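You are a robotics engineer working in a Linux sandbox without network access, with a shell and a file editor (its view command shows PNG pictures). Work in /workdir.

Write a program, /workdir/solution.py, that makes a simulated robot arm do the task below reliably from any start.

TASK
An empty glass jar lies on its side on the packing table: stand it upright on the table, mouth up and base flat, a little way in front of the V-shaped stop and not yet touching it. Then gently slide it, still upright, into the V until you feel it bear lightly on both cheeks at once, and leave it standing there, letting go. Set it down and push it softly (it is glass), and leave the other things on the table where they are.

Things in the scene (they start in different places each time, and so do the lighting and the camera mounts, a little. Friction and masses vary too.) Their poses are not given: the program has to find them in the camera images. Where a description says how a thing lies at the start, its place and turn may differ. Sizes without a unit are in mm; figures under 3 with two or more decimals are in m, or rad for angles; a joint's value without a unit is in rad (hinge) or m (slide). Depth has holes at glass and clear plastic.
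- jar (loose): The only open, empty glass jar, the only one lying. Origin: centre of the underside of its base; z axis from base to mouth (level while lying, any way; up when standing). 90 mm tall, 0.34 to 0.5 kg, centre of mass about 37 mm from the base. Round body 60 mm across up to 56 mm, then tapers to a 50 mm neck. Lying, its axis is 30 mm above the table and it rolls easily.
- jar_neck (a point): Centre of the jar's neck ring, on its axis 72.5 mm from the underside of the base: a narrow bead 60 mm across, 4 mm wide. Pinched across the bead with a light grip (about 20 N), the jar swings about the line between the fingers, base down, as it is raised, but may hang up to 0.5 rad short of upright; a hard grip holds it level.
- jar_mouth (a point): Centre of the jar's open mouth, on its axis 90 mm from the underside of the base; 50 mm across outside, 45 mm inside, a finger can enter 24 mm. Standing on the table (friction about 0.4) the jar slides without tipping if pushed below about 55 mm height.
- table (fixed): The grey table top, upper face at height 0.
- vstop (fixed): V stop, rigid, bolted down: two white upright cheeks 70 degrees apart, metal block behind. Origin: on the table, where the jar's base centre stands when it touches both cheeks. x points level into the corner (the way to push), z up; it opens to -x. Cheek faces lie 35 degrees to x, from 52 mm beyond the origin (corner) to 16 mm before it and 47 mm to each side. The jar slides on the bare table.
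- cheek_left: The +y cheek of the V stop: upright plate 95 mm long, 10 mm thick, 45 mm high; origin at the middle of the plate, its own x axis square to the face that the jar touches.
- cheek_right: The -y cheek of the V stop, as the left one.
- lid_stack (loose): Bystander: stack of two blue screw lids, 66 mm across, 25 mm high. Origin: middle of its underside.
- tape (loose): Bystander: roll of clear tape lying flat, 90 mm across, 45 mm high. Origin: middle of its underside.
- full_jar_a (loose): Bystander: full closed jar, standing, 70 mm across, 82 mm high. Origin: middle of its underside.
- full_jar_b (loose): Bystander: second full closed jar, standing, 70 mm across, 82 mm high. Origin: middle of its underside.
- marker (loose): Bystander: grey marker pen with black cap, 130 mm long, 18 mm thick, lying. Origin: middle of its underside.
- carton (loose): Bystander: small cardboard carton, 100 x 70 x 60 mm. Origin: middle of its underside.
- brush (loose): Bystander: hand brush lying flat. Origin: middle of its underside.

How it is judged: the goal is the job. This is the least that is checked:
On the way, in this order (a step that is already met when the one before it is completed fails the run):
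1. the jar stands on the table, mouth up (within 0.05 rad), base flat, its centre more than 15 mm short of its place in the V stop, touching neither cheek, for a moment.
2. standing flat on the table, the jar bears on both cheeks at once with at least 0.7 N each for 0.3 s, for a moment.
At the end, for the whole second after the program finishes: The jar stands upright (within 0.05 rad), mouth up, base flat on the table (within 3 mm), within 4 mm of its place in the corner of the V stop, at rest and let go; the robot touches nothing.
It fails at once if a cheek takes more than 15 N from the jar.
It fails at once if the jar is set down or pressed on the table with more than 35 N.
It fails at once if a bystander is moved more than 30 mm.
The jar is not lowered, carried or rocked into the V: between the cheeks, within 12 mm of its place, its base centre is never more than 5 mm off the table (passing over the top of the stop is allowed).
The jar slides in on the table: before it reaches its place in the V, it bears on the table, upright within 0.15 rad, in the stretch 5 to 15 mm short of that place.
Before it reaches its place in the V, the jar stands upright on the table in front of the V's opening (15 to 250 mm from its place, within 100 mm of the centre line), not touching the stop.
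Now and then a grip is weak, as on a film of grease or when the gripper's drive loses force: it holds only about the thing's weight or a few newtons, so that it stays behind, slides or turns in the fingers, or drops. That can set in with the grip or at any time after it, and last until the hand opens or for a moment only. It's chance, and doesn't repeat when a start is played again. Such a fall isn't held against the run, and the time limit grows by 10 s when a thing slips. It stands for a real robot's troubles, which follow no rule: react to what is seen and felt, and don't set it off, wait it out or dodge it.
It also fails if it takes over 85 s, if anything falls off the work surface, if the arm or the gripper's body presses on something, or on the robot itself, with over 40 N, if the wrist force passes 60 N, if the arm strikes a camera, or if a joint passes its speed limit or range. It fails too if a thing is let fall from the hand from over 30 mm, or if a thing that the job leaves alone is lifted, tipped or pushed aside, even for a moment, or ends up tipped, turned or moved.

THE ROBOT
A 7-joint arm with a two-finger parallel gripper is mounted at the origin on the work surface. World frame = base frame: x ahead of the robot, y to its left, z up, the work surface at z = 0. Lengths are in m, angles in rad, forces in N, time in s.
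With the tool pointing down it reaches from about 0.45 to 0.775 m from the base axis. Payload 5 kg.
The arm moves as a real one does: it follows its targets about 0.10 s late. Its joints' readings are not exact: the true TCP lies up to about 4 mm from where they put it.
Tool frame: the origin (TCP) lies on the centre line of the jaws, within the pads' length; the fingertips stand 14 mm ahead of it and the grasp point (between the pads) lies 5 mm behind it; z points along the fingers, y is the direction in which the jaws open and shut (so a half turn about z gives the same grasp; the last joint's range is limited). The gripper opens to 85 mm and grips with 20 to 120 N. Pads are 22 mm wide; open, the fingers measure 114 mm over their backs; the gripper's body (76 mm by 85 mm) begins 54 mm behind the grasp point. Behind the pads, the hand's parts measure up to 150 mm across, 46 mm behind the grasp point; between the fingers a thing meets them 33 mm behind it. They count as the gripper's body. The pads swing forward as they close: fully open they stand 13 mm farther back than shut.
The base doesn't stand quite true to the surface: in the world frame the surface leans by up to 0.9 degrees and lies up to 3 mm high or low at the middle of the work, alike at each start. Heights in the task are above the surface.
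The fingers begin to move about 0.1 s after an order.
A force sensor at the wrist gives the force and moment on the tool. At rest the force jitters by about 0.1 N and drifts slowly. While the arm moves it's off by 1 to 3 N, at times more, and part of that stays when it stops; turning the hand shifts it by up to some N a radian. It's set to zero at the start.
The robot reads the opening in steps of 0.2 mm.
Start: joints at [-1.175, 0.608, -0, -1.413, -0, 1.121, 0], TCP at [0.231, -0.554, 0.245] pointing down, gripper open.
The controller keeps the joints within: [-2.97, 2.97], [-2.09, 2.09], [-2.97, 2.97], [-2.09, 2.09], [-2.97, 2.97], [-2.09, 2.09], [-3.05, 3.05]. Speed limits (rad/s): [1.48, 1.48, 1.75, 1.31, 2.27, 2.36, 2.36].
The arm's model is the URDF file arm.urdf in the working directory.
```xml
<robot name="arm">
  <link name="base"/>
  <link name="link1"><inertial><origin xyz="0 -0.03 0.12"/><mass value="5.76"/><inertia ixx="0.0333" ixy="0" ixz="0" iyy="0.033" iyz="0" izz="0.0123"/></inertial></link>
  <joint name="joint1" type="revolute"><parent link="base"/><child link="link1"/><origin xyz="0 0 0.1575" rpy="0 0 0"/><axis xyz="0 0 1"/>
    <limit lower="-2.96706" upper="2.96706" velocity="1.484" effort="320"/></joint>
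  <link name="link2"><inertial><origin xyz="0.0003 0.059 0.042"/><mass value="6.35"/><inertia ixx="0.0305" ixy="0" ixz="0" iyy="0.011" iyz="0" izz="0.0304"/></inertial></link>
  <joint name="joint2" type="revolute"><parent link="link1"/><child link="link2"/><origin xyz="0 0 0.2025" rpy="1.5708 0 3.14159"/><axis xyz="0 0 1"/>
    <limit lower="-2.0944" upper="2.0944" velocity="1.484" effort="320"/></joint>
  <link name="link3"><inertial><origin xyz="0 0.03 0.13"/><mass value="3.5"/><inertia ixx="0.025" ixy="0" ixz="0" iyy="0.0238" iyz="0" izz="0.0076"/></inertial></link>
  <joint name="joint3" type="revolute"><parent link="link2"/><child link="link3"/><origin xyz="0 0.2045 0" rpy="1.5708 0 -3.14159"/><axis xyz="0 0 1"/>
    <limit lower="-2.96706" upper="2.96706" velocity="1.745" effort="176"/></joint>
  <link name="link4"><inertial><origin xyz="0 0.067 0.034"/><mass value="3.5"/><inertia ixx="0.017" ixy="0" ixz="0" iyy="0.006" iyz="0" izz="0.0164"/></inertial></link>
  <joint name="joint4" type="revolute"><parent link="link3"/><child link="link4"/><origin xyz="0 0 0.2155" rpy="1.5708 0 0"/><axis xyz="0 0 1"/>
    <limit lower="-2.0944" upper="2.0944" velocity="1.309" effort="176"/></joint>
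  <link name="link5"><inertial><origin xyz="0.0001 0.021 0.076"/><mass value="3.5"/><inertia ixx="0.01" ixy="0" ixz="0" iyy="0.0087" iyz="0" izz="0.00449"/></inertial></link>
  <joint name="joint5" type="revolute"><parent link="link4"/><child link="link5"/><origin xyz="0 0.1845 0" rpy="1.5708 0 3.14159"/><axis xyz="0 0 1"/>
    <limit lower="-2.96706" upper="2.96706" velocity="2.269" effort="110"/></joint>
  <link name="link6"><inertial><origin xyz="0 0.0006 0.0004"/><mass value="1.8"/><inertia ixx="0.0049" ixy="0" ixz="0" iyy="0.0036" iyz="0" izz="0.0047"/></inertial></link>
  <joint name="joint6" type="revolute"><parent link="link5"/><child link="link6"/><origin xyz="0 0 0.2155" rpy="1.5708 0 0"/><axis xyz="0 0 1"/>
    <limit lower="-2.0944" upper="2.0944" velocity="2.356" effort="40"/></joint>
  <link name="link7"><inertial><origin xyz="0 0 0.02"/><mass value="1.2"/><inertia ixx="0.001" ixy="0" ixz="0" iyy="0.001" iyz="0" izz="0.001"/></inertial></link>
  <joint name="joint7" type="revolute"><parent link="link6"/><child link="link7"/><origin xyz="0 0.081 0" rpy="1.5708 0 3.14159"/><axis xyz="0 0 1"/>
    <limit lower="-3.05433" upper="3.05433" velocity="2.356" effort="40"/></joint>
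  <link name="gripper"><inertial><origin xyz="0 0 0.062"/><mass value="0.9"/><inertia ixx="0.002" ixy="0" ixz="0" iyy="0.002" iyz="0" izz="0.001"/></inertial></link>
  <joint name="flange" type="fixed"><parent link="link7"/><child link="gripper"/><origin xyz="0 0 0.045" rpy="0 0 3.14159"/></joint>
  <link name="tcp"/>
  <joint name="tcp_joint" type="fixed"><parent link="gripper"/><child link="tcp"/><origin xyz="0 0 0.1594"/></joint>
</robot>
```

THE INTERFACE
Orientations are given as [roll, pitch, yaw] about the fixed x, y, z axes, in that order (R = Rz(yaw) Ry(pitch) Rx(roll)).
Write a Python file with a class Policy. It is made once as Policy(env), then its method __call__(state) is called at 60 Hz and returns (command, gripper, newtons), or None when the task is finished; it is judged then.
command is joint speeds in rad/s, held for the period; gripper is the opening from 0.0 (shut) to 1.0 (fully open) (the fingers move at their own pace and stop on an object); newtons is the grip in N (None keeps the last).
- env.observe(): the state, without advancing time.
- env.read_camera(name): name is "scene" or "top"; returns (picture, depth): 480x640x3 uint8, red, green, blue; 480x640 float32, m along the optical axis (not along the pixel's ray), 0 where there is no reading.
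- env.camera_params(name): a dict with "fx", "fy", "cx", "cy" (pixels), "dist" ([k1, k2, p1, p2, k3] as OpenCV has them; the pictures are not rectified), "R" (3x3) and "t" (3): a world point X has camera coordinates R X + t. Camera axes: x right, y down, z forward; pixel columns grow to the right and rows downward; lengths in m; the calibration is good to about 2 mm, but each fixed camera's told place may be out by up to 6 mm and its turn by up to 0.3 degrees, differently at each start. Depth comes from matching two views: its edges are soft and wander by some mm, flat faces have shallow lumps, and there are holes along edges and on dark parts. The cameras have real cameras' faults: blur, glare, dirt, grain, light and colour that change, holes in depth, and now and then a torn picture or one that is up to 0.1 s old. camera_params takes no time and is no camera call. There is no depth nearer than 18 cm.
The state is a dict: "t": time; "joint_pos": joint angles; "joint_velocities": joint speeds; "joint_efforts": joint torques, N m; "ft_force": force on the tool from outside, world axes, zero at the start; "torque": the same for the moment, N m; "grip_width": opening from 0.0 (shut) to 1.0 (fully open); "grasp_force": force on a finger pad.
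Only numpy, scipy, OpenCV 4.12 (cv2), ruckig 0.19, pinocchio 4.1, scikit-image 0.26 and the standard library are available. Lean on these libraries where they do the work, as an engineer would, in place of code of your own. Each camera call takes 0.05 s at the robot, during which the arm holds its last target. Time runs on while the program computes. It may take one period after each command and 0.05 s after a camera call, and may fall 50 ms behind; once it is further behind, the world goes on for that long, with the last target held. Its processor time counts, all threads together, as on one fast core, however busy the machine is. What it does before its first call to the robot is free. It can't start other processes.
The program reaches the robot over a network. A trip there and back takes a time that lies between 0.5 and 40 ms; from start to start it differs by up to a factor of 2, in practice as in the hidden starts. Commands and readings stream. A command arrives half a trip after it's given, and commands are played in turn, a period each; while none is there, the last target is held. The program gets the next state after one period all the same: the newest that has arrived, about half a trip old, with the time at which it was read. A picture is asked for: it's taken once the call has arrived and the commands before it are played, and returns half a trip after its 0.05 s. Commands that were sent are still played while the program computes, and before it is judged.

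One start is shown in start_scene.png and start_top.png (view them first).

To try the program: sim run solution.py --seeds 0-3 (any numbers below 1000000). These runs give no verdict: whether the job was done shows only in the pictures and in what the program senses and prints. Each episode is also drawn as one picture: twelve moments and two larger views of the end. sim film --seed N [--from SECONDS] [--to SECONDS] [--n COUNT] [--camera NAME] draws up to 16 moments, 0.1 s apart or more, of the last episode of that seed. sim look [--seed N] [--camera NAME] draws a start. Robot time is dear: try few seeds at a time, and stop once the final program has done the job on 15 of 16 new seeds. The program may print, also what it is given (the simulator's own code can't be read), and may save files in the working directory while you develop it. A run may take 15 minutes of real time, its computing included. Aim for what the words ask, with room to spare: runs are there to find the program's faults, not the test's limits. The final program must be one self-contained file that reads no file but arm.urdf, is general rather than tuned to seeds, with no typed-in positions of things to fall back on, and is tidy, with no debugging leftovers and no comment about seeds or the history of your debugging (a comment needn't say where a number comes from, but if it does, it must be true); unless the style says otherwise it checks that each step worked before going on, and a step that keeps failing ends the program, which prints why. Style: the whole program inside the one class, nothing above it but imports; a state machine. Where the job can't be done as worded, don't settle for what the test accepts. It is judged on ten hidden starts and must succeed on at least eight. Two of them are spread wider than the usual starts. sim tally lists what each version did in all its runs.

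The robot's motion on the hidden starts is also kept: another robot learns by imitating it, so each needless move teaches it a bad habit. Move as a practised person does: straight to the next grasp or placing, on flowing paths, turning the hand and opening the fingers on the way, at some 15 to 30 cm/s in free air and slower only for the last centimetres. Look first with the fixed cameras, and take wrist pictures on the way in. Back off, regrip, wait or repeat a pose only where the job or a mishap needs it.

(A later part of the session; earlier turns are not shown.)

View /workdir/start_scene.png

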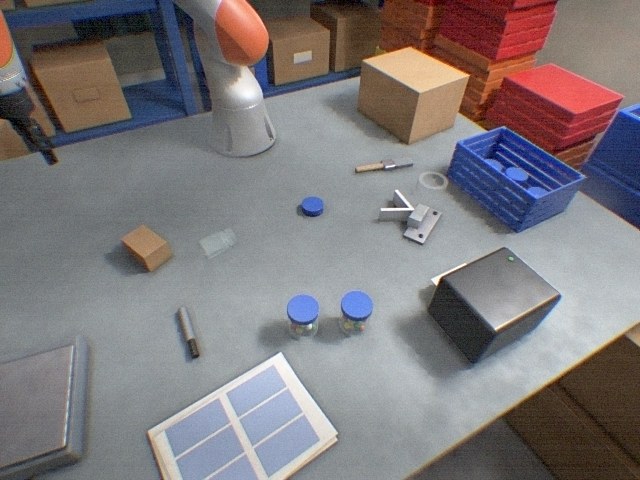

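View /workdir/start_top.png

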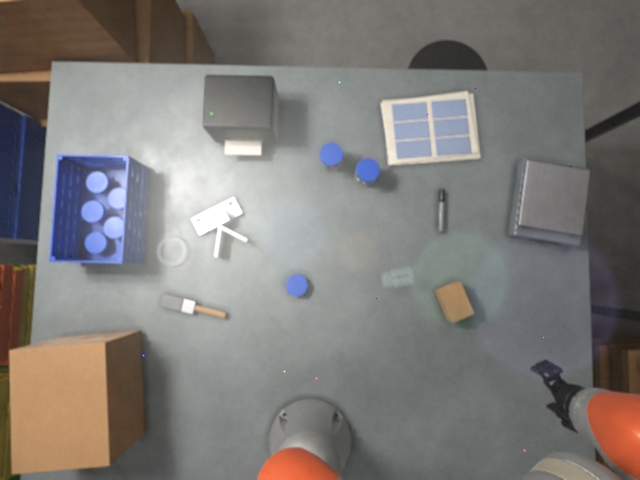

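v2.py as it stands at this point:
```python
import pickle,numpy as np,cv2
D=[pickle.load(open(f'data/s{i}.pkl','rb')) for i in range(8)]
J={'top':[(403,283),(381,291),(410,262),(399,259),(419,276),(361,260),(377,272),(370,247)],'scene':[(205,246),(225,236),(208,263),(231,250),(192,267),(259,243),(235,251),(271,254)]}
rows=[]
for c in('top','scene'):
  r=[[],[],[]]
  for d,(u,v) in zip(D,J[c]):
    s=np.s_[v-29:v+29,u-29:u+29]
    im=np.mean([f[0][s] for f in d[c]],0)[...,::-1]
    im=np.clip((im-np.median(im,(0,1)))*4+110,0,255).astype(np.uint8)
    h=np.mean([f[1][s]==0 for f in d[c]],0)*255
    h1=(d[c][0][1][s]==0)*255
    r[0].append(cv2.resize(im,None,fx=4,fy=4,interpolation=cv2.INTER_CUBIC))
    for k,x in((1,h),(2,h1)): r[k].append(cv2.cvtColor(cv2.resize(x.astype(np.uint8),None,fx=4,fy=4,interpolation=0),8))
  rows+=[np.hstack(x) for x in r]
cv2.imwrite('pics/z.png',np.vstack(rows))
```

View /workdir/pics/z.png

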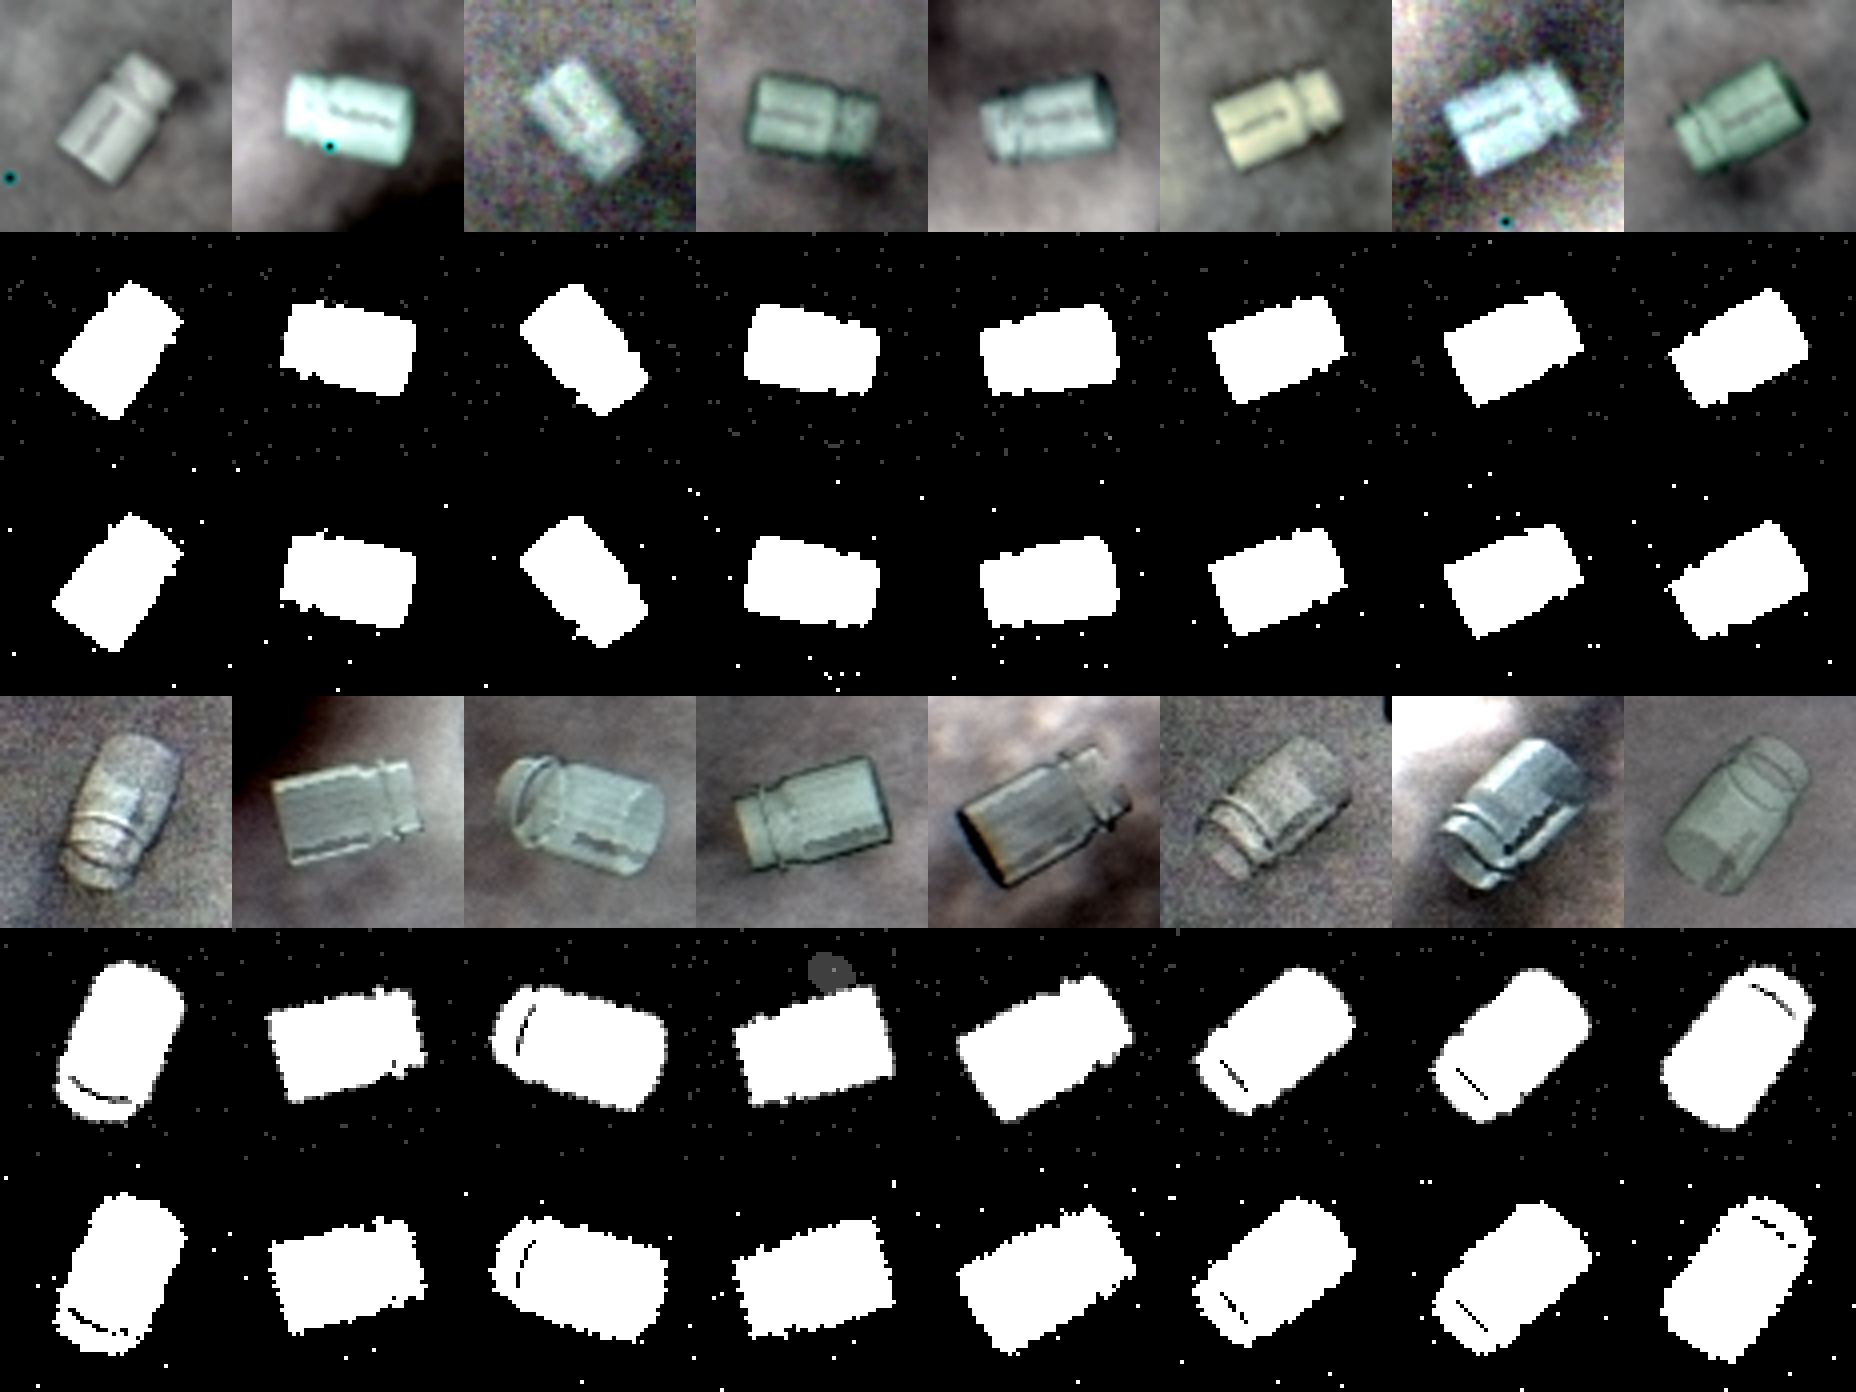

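```bash
cd /workdir; cat > p1.py <<'E'
import pickle,numpy as np,cv2,time
from scipy.optimize import least_squares
from scipy import ndimage as ndi
np.set_printoptions(precision=4,suppress=True,linewidth=200)
D=[pickle.load(open(f'data/s{i}.pkl','rb')) for i in range(8)]
J={'top':[(403,283),(381,291),(410,262),(399,259),(419,276),(361,260),(377,272),(370,247)],'scene':[(205,246),(225,236),(208,263),(231,250),(192,267),(259,243),(235,251),(271,254)]}
def cloud(p,z):
    v,u=np.mgrid[:480,:640]
    X=np.stack([(u-p['cx'])/p['fx']*z,(v-p['cy'])/p['fy']*z,z],-1)
    return (X-p['t'])@p['R']
def plane(W,z):
    P=W[::3,::3][z[::3,::3]>0]
    P=P[(P[:,0]>.2)&(P[:,0]<.9)&(abs(P[:,1])<.5)&(abs(P[:,2])<.03)]
    A=np.c_[P[:,0]-.55,P[:,1],np.ones(len(P))];k=np.ones(len(P),bool)
    for tol in(.01,.005,.004,.003):
        c=np.linalg.lstsq(A[k],P[k,2],rcond=None)[0];k=abs(A@c-P[:,2])<tol
    return c,np.std((A@c-P[:,2])[k])
prof=np.array([(0,-30),(56,-30),(66,-25),(70.5,-25),(70.5,-30),(74.5,-30),(74.5,-25),(90,-25)],float)
poly=np.vstack([prof,prof[::-1]*[1,-1]])
g=np.zeros((800,800),np.uint8);cv2.fillPoly(g,[np.round((poly+[55,100])*4).astype(np.int32)],1)
sdf=(ndi.distance_transform_edt(1-g)-ndi.distance_transform_edt(g))/4
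def fit(p,hole,uv,pl,yaw0):
    n,l=cv2.connectedComponents(hole.astype(np.uint8),connectivity=4);m=ndi.binary_fill_holes(l==l[uv[1],uv[0]])
    from skimage.measure import find_contours
    c=max(find_contours(m.astype(float),.5),key=len)
    C=-p['R'].T@p['t'];r=np.c_[(c[:,1]-p['cx'])/p['fx'],(c[:,0]-p['cy'])/p['fy'],np.ones(len(c))]@p['R'];r/=np.linalg.norm(r,axis=1)[:,None]
    zz=lambda x,y:pl[0]*(x-.55)+pl[1]*y+pl[2]+.03
    rm=r.mean(0);c0=C+rm*(.03-C[2])/rm[2];c0=C+rm*(zz(*c0[:2])-C[2])/rm[2]
    dist=np.linalg.norm(c0-C)
    P=C+r[:,None]*(dist+np.linspace(-.055,.055,45))[None,:,None]
    def res(x):
        Q=(P-[x[0],x[1],zz(x[0],x[1])])*1e3;a=Q@[np.cos(x[2]),np.sin(x[2]),0];rad=np.sqrt(np.maximum((Q*Q).sum(-1)-a*a,0))
        return ndi.map_coordinates(sdf,[(rad+100)*4,(a+45+55)*4],order=1,mode='nearest').min(1)-x[3]
    out=[]
    for y in np.arange(4)*np.pi/2+yaw0:
        s=least_squares(res,[*c0[:2],y,2],x_scale=[.001,.001,.03,1],loss='soft_l1',diff_step=1e-4,max_nfev=20);out.append((s.cost/len(c),*s.x))
    out=np.array(sorted(out));b=out[0]
    alt=[o[0] for o in out if np.cos(o[3]-b[3])<0]
    return b,min(alt)
for i,d in enumerate(D):
    o=[]
    for c in('top','scene'):
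        zs=np.array([f[1] for f in d[c]]);z=np.median(zs,0);hole=(zs[:2]==0).all(0)
        W=cloud(d['p'][c],z);pl,sd=plane(W,z)
        b,alt=fit(d['p'][c],hole,J[c][i],pl,.1);o.append(b)
        print(i,c[:3],pl*1e3,round(sd*1e3,2),b,round(alt,3))
    print('    diff',(o[0]-o[1])[1:3]*1e3,(o[0][3]-o[1][3]+3.14159)%6.28318-3.14159)
E
python3 p1.py
```

```text
0 top [13.6011  3.431   7.3561] 1.36 [ 0.2013  0.4656 -0.2618  5.6212 -0.6324] 1.236
0 sce [ 9.9336  5.7914 10.3945] 1.23 [ 0.2688  0.4608 -0.2649 -0.6585 -0.2539] 0.714
    diff [4.7459 3.162 ] -0.003479130516057971
1 top [12.4968  7.4058 -0.3867] 1.38 [ 0.2933  0.4347 -0.1808  1.3397 -0.2381] 1.194
1 sce [15.5163  4.8703 -3.1168] 1.24 [ 0.4902  0.4387 -0.1898  1.3574  0.2303] 1.382
    diff [-4.0418  9.0258] -0.01769107269510073
2 top [17.3825  2.6744  6.7389] 1.38 [ 0.2333  0.5328 -0.2933  3.8474 -0.2783] 1.184
2 sce [14.7096  7.6438 -0.5377] 1.26 [ 0.4016  0.525  -0.2906  3.8501 -0.008 ] 0.895
    diff [ 7.8051 -2.696 ] -0.0026498329905981777
3 top [14.1438 -1.1303  2.4443] 1.39 [ 0.2897  0.5199 -0.2304  4.5549 -0.1883] 1.187
3 sce [15.9761  0.3442 -3.5978] 1.24 [ 0.3748  0.5179 -0.2262  4.5468  0.0891] 1.421
    diff [ 1.945  -4.1919] 0.00806989158263871
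4 top [12.312   1.8855 -3.0464] 1.39 [ 0.2837  0.4879 -0.2996  1.7403 -0.3457] 1.292
4 sce [12.3417  3.1238  3.6064] 1.23 [ 0.3392  0.4881 -0.3002  1.7652 -0.0133] 1.292
    diff [-0.2054  0.6446] -0.02492369422780305
5 top [14.2566  2.5198 -2.0767] 1.37 [ 0.253   0.5219 -0.1358  5.0766 -0.1895] 1.236
5 sce [12.1168  0.5949  2.9495] 1.21 [ 0.3137  0.5244 -0.1397  5.0841 -0.1886] 0.915
    diff [-2.4833  3.9559] -0.007513443065837677
6 top [15.1547 -2.2128  0.2554] 1.38 [ 0.2256  0.5045 -0.1946  5.1667 -0.1938] 1.197
6 sce [16.0854  2.5883  3.5683] 1.24 [ 0.2052  0.5093 -0.1929  5.1577 -0.2589] 0.761
    diff [-4.7512 -1.7001] 0.009021056771572056
7 top [17.6851  1.1524  1.5547] 1.35 [ 0.2262  0.5708 -0.1402  2.109  -0.3267] 1.262
7 sce [11.6096  3.3957  5.608 ] 1.2 [ 0.2768  0.5715 -0.1364  2.1076 -0.2464] 0.689
    diff [-0.7399 -3.7618] 0.0014018960751140952
```

```bash
cd /workdir; cat > p2.py <<'E'
exec(open('p1.py').read().split('prof=')[0])
def model(x,y):
    a=np.radians(35);y=abs(y)
    n=(x-.0523)*np.sin(a)+y*np.cos(a); s=-(x-.0523)*np.cos(a)+y*np.sin(a)
    return np.maximum(abs(n-.005)-.005,abs(s-.0355)-.0475)
V={0:(222,240),1:(244,262),2:(258,208),3:(289,218),4:(306,212),5:(280,232),6:(238,258),7:(247,225)}
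acc={'top':[],'scene':[]}
for i,d in enumerate(D):
  for c in('top','scene'):
    zs=np.array([f[1] for f in d[c]]);z=np.median(zs,0)
    W=cloud(d['p'][c],z);pl,sd=plane(W,z)
    if c=='top': c0=W[V[i][1],V[i][0],:2]
    P=W[z>0];P[:,2]-=pl[0]*(P[:,0]-.55)+pl[1]*P[:,1]+pl[2]
    P=P[np.linalg.norm(P[:,:2]-c0,axis=1)<.16]
    Q=P[(P[:,2]>.03)&(P[:,2]<.06)&(np.linalg.norm(P[:,:2]-c0,axis=1)<.07)]
    def loc(x,P):
        q=P[:,:2]-x[:2];return q[:,0]*np.cos(x[2])+q[:,1]*np.sin(x[2]),-q[:,0]*np.sin(x[2])+q[:,1]*np.cos(x[2])
    def res(x):
        a,b=loc(x,Q);return np.minimum(np.maximum(model(a,b)+.005,0),np.maximum(np.maximum(abs(a-.08)-.018,abs(b)-.035),0)+.003)*1e3
    s=min((least_squares(res,[*c0,y],x_scale=[.001,.001,.03],loss='cauchy',f_scale=4) for y in(-.7,-.3,0,.3,.7)),key=lambda s:s.cost)
    print(i,c,s.x,s.cost/len(Q))
    a,b=loc(s.x,P);acc[c].append(np.c_[a,b,P[:,2]])
ims=[]
for c in acc:
    P=np.vstack(acc[c]);iu=((P[:,0]+.06)/.002).astype(int);iv=((P[:,1]+.11)/.002).astype(int);k=(iu>=0)&(iu<110)&(iv>=0)&(iv<110)
    S=np.zeros((110,110));N=S.copy();np.add.at(S,(iv[k],iu[k]),P[k,2]);np.add.at(N,(iv[k],iu[k]),1);H=S/np.maximum(N,1)
    if c=='top':print((H[55]*1e3).round(),(H[:,70]*1e3).round(),(H[:,80]*1e3).round())
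    im=cv2.resize(cv2.applyColorMap(np.clip(H/.06*255,0,255).astype(np.uint8),cv2.COLORMAP_TURBO),None,fx=6,fy=6,interpolation=0)
    yy,xx=np.mgrid[:660,:660]/3000;im[abs(model(xx-.06,yy-.11))<.0003]=255;ims.append(im)
cv2.imwrite('pics/z.png',np.hstack(ims))
E
python3 p2.py
```

View /workdir/pics/z.png

```text
0 top [ 0.5635  0.2751 -0.064 ] 3.9210324355515622
0 scene [ 0.5604  0.2711 -0.0538] 4.099432392028964
1 top [0.4911 0.2273 0.18  ] 3.6624675715799766
1 scene [0.4979 0.2169 0.2029] 4.644107099440468
2 top [ 0.6597  0.181  -0.0229] 3.530079713665343
2 scene [ 0.6551  0.1816 -0.0498] 4.152453122496438
3 top [ 0.6194  0.1113 -0.0711] 3.254616304114969
3 scene [ 0.6205  0.1129 -0.0436] 3.9301556057421494
4 top [ 0.661   0.0513 -0.098 ] 3.309636444895988
4 scene [ 0.664   0.0497 -0.1136] 4.128707164051542
5 top [ 0.594   0.1337 -0.8552] 3.434937793072363
5 scene [ 0.599   0.1286 -0.8746] 4.52944225660902
6 top [0.5154 0.2205 0.2414] 3.6820464310911194
6 scene [0.5204 0.2176 0.2221] 4.729753976798137
7 top [0.6081 0.208  0.5683] 3.5045388815174374
7 scene [0.6127 0.2073 0.5555] 4.634891920369854
[  1. 212.  -1.  -1.   1. 152.  -1.  -0.   0.   0.  -1.  -1.   1.  -0.  -0.   1.   1.   1.  -0.   0.   0.  -1.  -0.   0.   0.  -0.   0.  -1.  -1.  -0.   0.   2.  -1.   1.  -2.  -1.   1.  -1.   0.
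  -0.  -1.   1.  -2.  -1.   1.  -0.   1.   1.   8.   2.   9.   7.  11.  23.  25.  39. 139.  42. 187.  44.  43.  43.  43.  46.  45.  46. 187.  46.  45.  45.  45.  45.  45.  44.  45.  44. 343.  43.
  42.  34.  40.  29.  24.  17.  15.  12.  16.   0.  12.  12.  14.  12.  11.  10.  10.  10.   8.   9.   4.  -0.   1.   1.  -0.   0.  -1. 200.  -0.  -1.   0.  -0.] [ -1. 205. 153.  -2.  -1.  -0.  -0.  -1.  -1.   0.  -0.  -1.  -0.  -0.  -1.   1.   2.   6.   6.  11.   9.  12.  11.  12.  11.  12.  12.  12.  13.  11.  11.  11.  12.  12.  12.  13.  16.  23.  34.
  34.  44.  44.  47.  45.  46.  45.  46.  43.  43.  45.  44.  44.  46.  45.  46.  45.  46.  45.  44.  45.  45.  45.  43.  45.  45.  45.  44.  46.  46.  44.  42.  42.  39.  32.  24. 174.  15.  15.
 429. 112.  12.  12.  11.  12.  11.  10.  12.  12.  12.  12.  13.   8.   5.   5.   3.   2.   1.  -1.   0.   0.   0.  -2.  -0.  -1.   1.  -1.   0.   0.  -0.  -1.] [ -0.  -1.  -1.  -1.  -2.  -1.  -3.  -2.   1.  -0.   2.  -1.   1.  -2.   1.   3.   4.   6.   9.  10.  11.  11.  11.  13.  14.  12.  12.  12.  11.  11.  12.  10.  11.  12.  10.  15.  20.  17.  23.
  28.  29.  33.  31.  34.  36.  31. 241.  31.  30.  33. 330.  27.  34.  44.  32.  40.  33.  39.  35.  35.  35. 187.  35.  35.  34.  33.  33.  31.  32.  30.  38.  29.  32.  27.   0.  19.  19.  14.
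  12.  13.  12.  98.  13.  10.  12.  11. 253.  10.  11.  12.  11.   9.   9.   5.  -2.   3.   0.  -1.  -0. 160. 250.  -1. 201.  -0.   1.  -2.  88.   1.  -0.  -1.]
```

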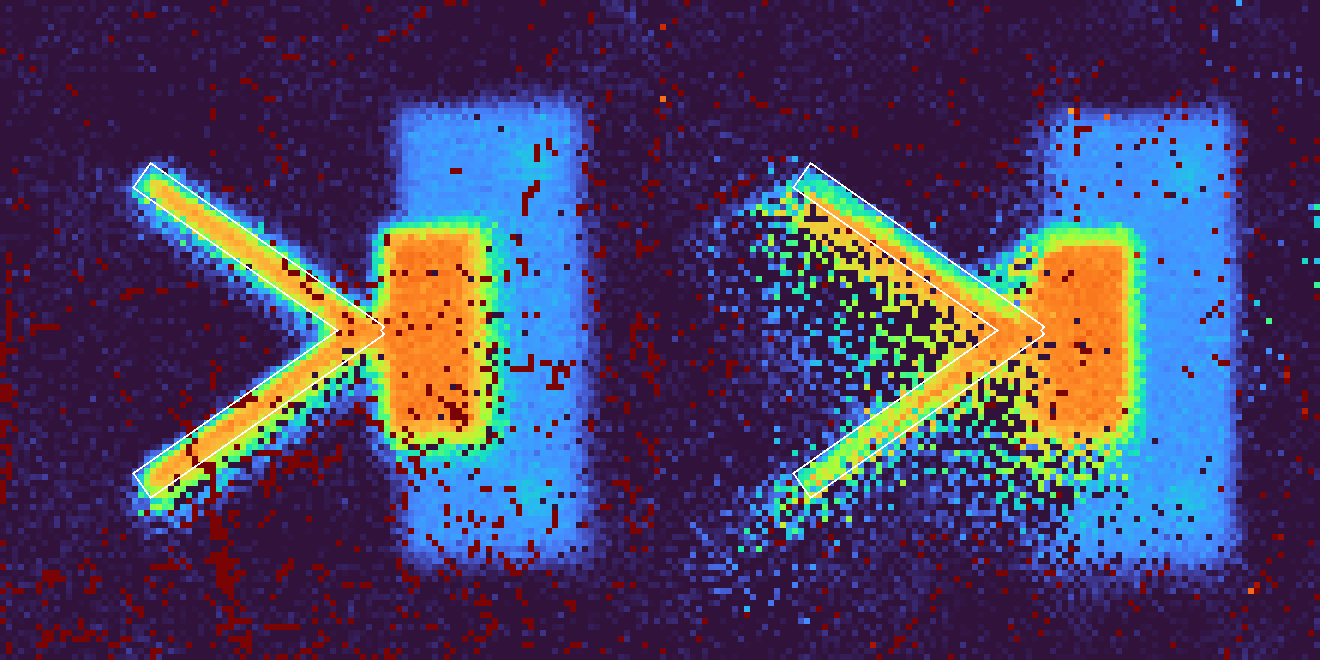

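```bash
cd /workdir; cat > base.py <<'E'
import cv2
import numpy as np
import pinocchio as pin
import ruckig
from scipy import ndimage
from scipy.optimize import least_squares
from scipy.spatial.transform import Rotation
from skimage.measure import find_contours


class Policy:
    DT = 1 / 60
    CAMERAS = ("top", "scene")
    JAR_RADIUS = 0.030
    JAR_HEIGHT = 0.090
    BEAD = 0.0725
    JAR_PROFILE = ((0, 30), (56, 30), (66, 25), (70.5, 25), (70.5, 30), (74.5, 30), (74.5, 25), (90, 25))
    CHEEK_HEIGHT = 0.045
    MAP_ORIGIN = np.array([0.15, -0.65])
    MAP_SHAPE = (200, 325)
    MAP_CELL = 0.004

    def __init__(self, env):
        cv2.setNumThreads(1)
        self.env = env
        self.model = pin.buildModelFromUrdf("arm.urdf")
        self.data = self.model.createData()
        self.tcp = self.model.getFrameId("tcp")
        self.jar_field = self.make_jar_field()
        self.stop_templates = self.make_stop_templates()
        self.opening, self.newtons = 1.0, 20.0
        self.q = None
        self.table = None
        self.cameras = {}

    # perception
    def make_jar_field(self):
        side = np.array(self.JAR_PROFILE, float)
        outline = np.vstack([side, side[::-1] * [1, -1]])
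        solid = np.zeros((800, 800), np.uint8)
        cv2.fillPoly(solid, [np.round((outline + [55, 100]) * 4).astype(np.int32)], 1)
        return (ndimage.distance_transform_edt(1 - solid) - ndimage.distance_transform_edt(solid)) / 4

    @staticmethod
    def stop_distances(x, y):
        angle = np.radians(35)
        across = (x - 0.0523) * np.sin(angle) + abs(y) * np.cos(angle)
        along = -(x - 0.0523) * np.cos(angle) + abs(y) * np.sin(angle)
        cheek = np.maximum(abs(across - 0.005) - 0.005, abs(along - 0.0355) - 0.0475)
        block = np.maximum(abs(x - 0.085) - 0.018, abs(y) - 0.035)
        return cheek, block

    def make_stop_templates(self):
        x, y = np.mgrid[-28:29, -28:29] * self.MAP_CELL
        templates = []
        for yaw in np.radians(np.arange(-180, 180, 8)):
            c, s = np.cos(yaw), np.sin(yaw)
            cheek, block = self.stop_distances(c * x + s * y + 0.04, c * y - s * x)
            solid = (np.minimum(cheek, block) < 0.001).astype(np.float32)
            templates.append((yaw, cv2.GaussianBlur(solid, (0, 0), 1.0)))
        return templates

    def read_depths(self, count=3):
        frames = {name: [] for name in self.CAMERAS}
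        for _ in range(count):
            for name in self.CAMERAS:
                frames[name].append(self.env.read_camera(name)[1])
        return {name: np.sort(stack, axis=0)[count // 2] for name, stack in frames.items()}

    @staticmethod
    def rays(camera, rows, cols):
        local = np.stack([(cols - camera["cx"]) / camera["fx"], (rows - camera["cy"]) / camera["fy"],
                          np.ones(np.shape(rows))], axis=-1)
        return local @ camera["R"]

    def cloud(self, camera, depth, step=1):
        rows, cols = np.nonzero(depth[::step, ::step])
        rows, cols = rows * step, cols * step
        return camera["centre"] + self.rays(camera, rows, cols) * depth[rows, cols, None]

    def level_cameras(self, depths):
        middle = np.array([0.55, 0.0])
        told, planes = {}, {}
        for name in self.CAMERAS:
            camera = dict(self.env.camera_params(name))
            camera["centre"] = -camera["R"].T @ camera["t"]
            points = self.cloud(camera, depths[name], step=4)
            points = points[(abs(points - [*middle, 0]) < [0.35, 0.5, 0.03]).all(axis=1)]
            design = np.c_[points[:, :2] - middle, np.ones(len(points))]
            flat = np.ones(len(points), bool)
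            for tolerance in (0.010, 0.005, 0.004, 0.003):
                plane = np.linalg.lstsq(design[flat], points[flat, 2], rcond=None)[0]
                flat = abs(design @ plane - points[:, 2]) < tolerance
            told[name], planes[name] = camera, plane
        slope_x, slope_y, height = np.mean(list(planes.values()), axis=0)
        lean = Rotation.from_rotvec([slope_y, -slope_x, 0]).as_matrix()
        self.table = pin.SE3(lean, np.array([*middle, np.clip(height, -0.003, 0.003)]) - lean @ [*middle, 0])
        for name, camera in told.items():
            slope_x, slope_y, height = planes[name]
            own_lean = Rotation.from_rotvec([slope_y, -slope_x, 0]).as_matrix()
            centre = self.table.actInv(camera["centre"])
            centre[2] = own_lean[:, 2] @ (camera["centre"] - [*middle, height])
            self.cameras[name] = dict(camera, R=camera["R"] @ own_lean, centre=centre)

    def project(self, camera, points):
        local = (points - camera["centre"]) @ camera["R"].T
        return (local[..., 1] / local[..., 2] * camera["fy"] + camera["cy"],
                local[..., 0] / local[..., 2] * camera["fx"] + camera["cx"])

    def height_map(self, depth):
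        points = self.cloud(self.cameras["top"], depth)
        cells = np.round((points[:, :2] - self.MAP_ORIGIN) / self.MAP_CELL).astype(int)
        inside = ((cells >= 0) & (cells < self.MAP_SHAPE)).all(axis=1)
        heights = np.zeros(self.MAP_SHAPE, np.float32)
        np.maximum.at(heights, tuple(cells[inside].T), points[inside, 2].astype(np.float32))
        return cv2.medianBlur(heights, 3)

    def find_stop(self, depths, heights):
        level = np.clip((heights - 0.015) / 0.025, 0, 1) * (heights < 0.058)
        level = cv2.GaussianBlur(level.astype(np.float32), (0, 0), 1.0) + 0.02 * (np.indices(level.shape).sum(0) % 2).astype(np.float32)
        best = (0.0, None)
        for yaw, template in self.stop_templates:
            _, score, _, (col, row) = cv2.minMaxLoc(cv2.matchTemplate(level, template, cv2.TM_CCOEFF_NORMED))
            if score > best[0]:
                middle = self.MAP_ORIGIN + (np.array([row, col]) + len(template) // 2) * self.MAP_CELL
                best = (score, np.r_[middle - 0.04 * self.heading(yaw)[:2], yaw])
        score, guess = best
        self.dbg = score
        if score < 0.6:
            return None

        def misfit(pose, points):
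            local = (points - pose[:2]) @ Rotation.from_euler("z", pose[2]).as_matrix()[:2, :2]
            cheek, block = self.stop_distances(*local.T)
            return np.minimum(cheek + 0.005, np.maximum(block, 0) + 0.003)

        poses = []
        for name in self.CAMERAS:
            points = self.cloud(self.cameras[name], depths[name])
            points = points[abs(points[:, 2] - self.CHEEK_HEIGHT) < 0.011, :2]
            points = points[misfit(guess, points) < 0.025]
            if len(points) > 100:
                poses.append(least_squares(misfit, guess, args=(points,), x_scale=[0.001, 0.001, 0.03],
                                           loss="cauchy", f_scale=0.004).x)
        self.dbg = score, poses
        return np.mean(poses, axis=0)

    @staticmethod
    def heading(yaw):
        return np.array([np.cos(yaw), np.sin(yaw), 0.0])

    def glass_outlines(self, name, depth):
        camera = self.cameras[name]
        holes = cv2.morphologyEx((depth == 0).astype(np.uint8), cv2.MORPH_CLOSE, np.ones((2, 2), np.uint8), anchor=(0,0)) if 0 else (depth == 0).astype(np.uint8)
        count, labels, boxes, centroids = cv2.connectedComponentsWithStats(holes, connectivity=4)
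        outlines = []
        for label in np.nonzero(boxes[1:, 4] > 150)[0] + 1:
            col, row, width, height, area = boxes[label]
            ray = self.rays(camera, *centroids[label, ::-1])
            distance = (self.JAR_RADIUS - camera["centre"][2]) / ray[2]
            place = camera["centre"] + distance * ray
            size = area * (distance / camera["fx"]) ** 2
            if distance < 0 or not (0.002 < size < 0.010 and 0.3 < np.hypot(*place[:2]) < 0.9 and place[0] > 0.1):
                continue
            blob = np.pad(labels[row:row + height, col:col + width] == label, 1)
            edge = max(find_contours(ndimage.binary_fill_holes(blob), 0.5), key=len)[::2] + [row - 1, col - 1]
            rays = self.rays(camera, *edge.T)
            outlines.append((place, rays / np.linalg.norm(rays, axis=1, keepdims=True)))
        return outlines

    def outline_misfit(self, camera, rays, middle, axis):
        offset = middle - camera["centre"]
        samples = (rays[:, None] * (np.linalg.norm(offset) + np.linspace(-0.055, 0.055, 38))[:, None] - offset) * 1000
        along = samples @ axis
        radial = np.sqrt(np.maximum((samples ** 2).sum(axis=-1) - along ** 2, 0))
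        return ndimage.map_coordinates(self.jar_field, [(radial + 100) * 4, (along + 100) * 4], order=1,
                                       mode="nearest").min(axis=1)

    def fit_lying(self, name, place, rays):
        camera = self.cameras[name]
        ground = (rays * ((self.JAR_RADIUS - camera["centre"][2]) / rays[:, 2:]))[:, :2]
        def misfit(pose):
            return self.outline_misfit(camera, rays, np.r_[pose[:2], self.JAR_RADIUS], self.heading(pose[2]))
        yaws = np.arange(12) * np.pi / 12
        yaw = min(yaws, key=lambda a: abs(misfit(np.r_[place[:2], a])).sum())
        fits = [least_squares(misfit, np.r_[place[:2], a], x_scale=[0.001, 0.001, 0.03], loss="soft_l1",
                              max_nfev=8, ftol=1e-3) for a in (yaw, yaw + np.pi)]
        return [(f.cost / len(rays), f.x) for f in fits]

    def find_jar(self, depths):
        seen = {n: self.glass_outlines(n, depths[n]) for n in self.CAMERAS}
        best = None
        for pt, rt in seen['top']:
            for ps, rs in seen['scene']:
                if np.linalg.norm(pt-ps) < .025:
                    a = min(self.fit_lying('top', pt, rt), key=lambda f: f[0]); b = min(self.fit_lying('scene', ps, rs), key=lambda f: f[0])
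                    if best is None or a[0]+b[0] < best[0]: best = (a[0]+b[0], a[1], b[1])
        self.dbg = best
        axis = self.heading(best[1][2]) + self.heading(best[2][2])
        return np.r_[(best[1][:2]+best[2][:2])/2, np.arctan2(axis[1], axis[0])]

    # motion
    def hand_pose(self, q):
        pin.framesForwardKinematics(self.model, self.data, q)
        pose = self.table.actInv(self.data.oMf[self.tcp])
        return np.r_[pose.translation, np.arctan2(pose.rotation[1, 0], pose.rotation[0, 0])]

    def joint_speeds(self):
        goal = self.table * pin.SE3(pin.rpy.rpyToMatrix(np.pi, 0, self.target[3]), self.target[:3])
        q = self.q.copy()
        for _ in range(2):
            jacobian = pin.computeFrameJacobian(self.model, self.data, q, self.tcp, pin.LOCAL_WORLD_ALIGNED)
            pose = pin.updateFramePlacement(self.model, self.data, self.tcp)
            error = np.r_[goal.translation - pose.translation, 0.1*pin.log3(goal.rotation @ pose.rotation.T)]
            jacobian[3:] *= 0.1
            jacobian[:, 2] = 0
            q += np.linalg.solve(jacobian.T @ jacobian + 1e-6 * np.eye(7), jacobian.T @ error)
        speeds = (q - self.q) / self.DT
        speeds /= max(1.0, np.max(abs(speeds) / (0.8 * self.model.velocityLimit)))
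        self.q = self.q + speeds * self.DT
        return speeds

    def stroke(self, length, speed, accel=0.8):
        request = ruckig.InputParameter(1)
        request.target_position = [max(length, 1e-6)]
        request.max_velocity, request.max_acceleration, request.max_jerk = [speed], [accel], [5 * accel]
        trajectory = ruckig.Trajectory(1)
        ruckig.Ruckig(1).calculate(request, trajectory)
        times = np.linspace(0, trajectory.duration, int(trajectory.duration / self.DT) + 2)
        return np.diff([trajectory.at_time(t)[0][0] for t in times]) / max(length, 1e-6)

    def __call__(self, state):
        self.state = state
        if self.q is None:
            self.q = np.array(state["joint_pos"], float)
            self.run = self.script()
        try: next(self.run)
        except StopIteration: return None
        return self.joint_speeds(), self.opening, self.newtons
E
cat > p3.py <<'E'
import pickle,time
exec(open('base.py').read())
np.set_printoptions(precision=4,suppress=True,linewidth=200)
class Env:
    def __init__(s,d):s.d=d;s.k={'top':0,'scene':0}
    def read_camera(s,c):s.k[c]+=1;return s.d[c][(s.k[c]-1)%4]
    def camera_params(s,c):return s.d['p'][c]
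for i in range(8):
    p=Policy(Env(pickle.load(open(f'data/s{i}.pkl','rb'))));T=[time.time()]
    d=p.read_depths();T.append(time.time());p.level_cameras(d);h=p.height_map(d['top']);T.append(time.time());s=p.find_stop(d,h);T.append(time.time());print(s,p.dbg)
    j=p.find_jar(d);T.append(time.time());print('  ',j,p.dbg,np.diff(T))
print(p.hand_pose(p.env.d['st']['joint_pos']))
E
OMP_NUM_THREADS=1 python3 p3.py
```

```text
[ 0.5609  0.2737 -0.0797] (0.967682957649231, [array([ 0.5604,  0.2768, -0.0823]), array([ 0.5615,  0.2706, -0.077 ])])
   [ 0.4633 -0.2628 -0.6572] (np.float64(0.729385338134779), array([ 0.4638, -0.2601,  5.6249]), array([ 0.4628, -0.2655,  5.6272])) [0.0739 0.1049 0.2454 0.2739]
[0.4937 0.2218 0.1755] (0.9717859625816345, [array([0.4918, 0.2259, 0.1709]), array([0.4955, 0.2178, 0.1801])])
   [ 0.4374 -0.1854  1.3443] (np.float64(0.9887035860961912), array([ 0.4369, -0.1823,  1.3387]), array([ 0.438 , -0.1886,  1.3499])) [0.0748 0.0746 0.2103 0.2578]
[ 0.6565  0.1821 -0.0407] (0.9699953198432922, [array([ 0.6578,  0.1841, -0.023 ]), array([ 0.6553,  0.1801, -0.0583])])
   [ 0.5291 -0.2914 -2.432 ] (np.float64(0.7509871288041452), array([ 0.5319, -0.2902,  3.8485]), array([ 0.5263, -0.2925,  3.8539])) [0.0721 0.0762 0.1855 0.2271]
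[ 0.6205  0.1123 -0.0589] (0.9790948629379272, [array([ 0.6212,  0.1122, -0.07  ]), array([ 0.6198,  0.1124, -0.0479])])
   [ 0.5195 -0.228  -1.7406] (np.float64(0.8430609550584589), array([ 0.5212, -0.2294,  4.551 ]), array([ 0.5178, -0.2265,  4.5341])) [0.0716 0.0801 0.1753 0.2736]
[ 0.6626  0.0509 -0.1123] (0.9641737341880798, [array([ 0.6611,  0.0523, -0.11  ]), array([ 0.664 ,  0.0495, -0.1147])])
   [ 0.4885 -0.2997  1.7547] (np.float64(0.77263056876652), array([ 0.488 , -0.2986,  1.7466]), array([ 0.4889, -0.3008,  1.7629])) [0.0741 0.078  0.2461 0.2631]
[ 0.5966  0.1314 -0.8626] (0.9489818215370178, [array([ 0.5929,  0.133 , -0.8547]), array([ 0.6002,  0.1299, -0.8705])])
   [ 0.5234 -0.138  -1.2031] (np.float64(0.7184479899773822), array([ 0.5208, -0.1368,  5.0787]), array([ 0.5259, -0.1391,  5.0814])) [0.0367 0.0521 0.1371 0.1833]
[0.5189 0.2198 0.2357] (0.9758543968200684, [array([0.5165, 0.2235, 0.2405]), array([0.5213, 0.2161, 0.2309])])
   [ 0.5076 -0.1933 -1.1178] (np.float64(0.6678903057351482), array([ 0.5053, -0.1916,  5.1683]), array([ 0.5099, -0.195 ,  5.1625])) [0.0356 0.052  0.142  0.1757]
[0.6093 0.2076 0.561 ] (0.9646673202514648, [array([0.6042, 0.209 , 0.5669]), array([0.6144, 0.2063, 0.5552])])
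   [ 0.5711 -0.138   2.1083] (np.float64(0.6906246780362939), array([ 0.5677, -0.1388,  2.109 ]), array([ 0.5744, -0.1372,  2.1076])) [0.0371 0.0544 0.1489 0.1948]
[ 0.2349 -0.553   0.2483 -1.175 ]
```

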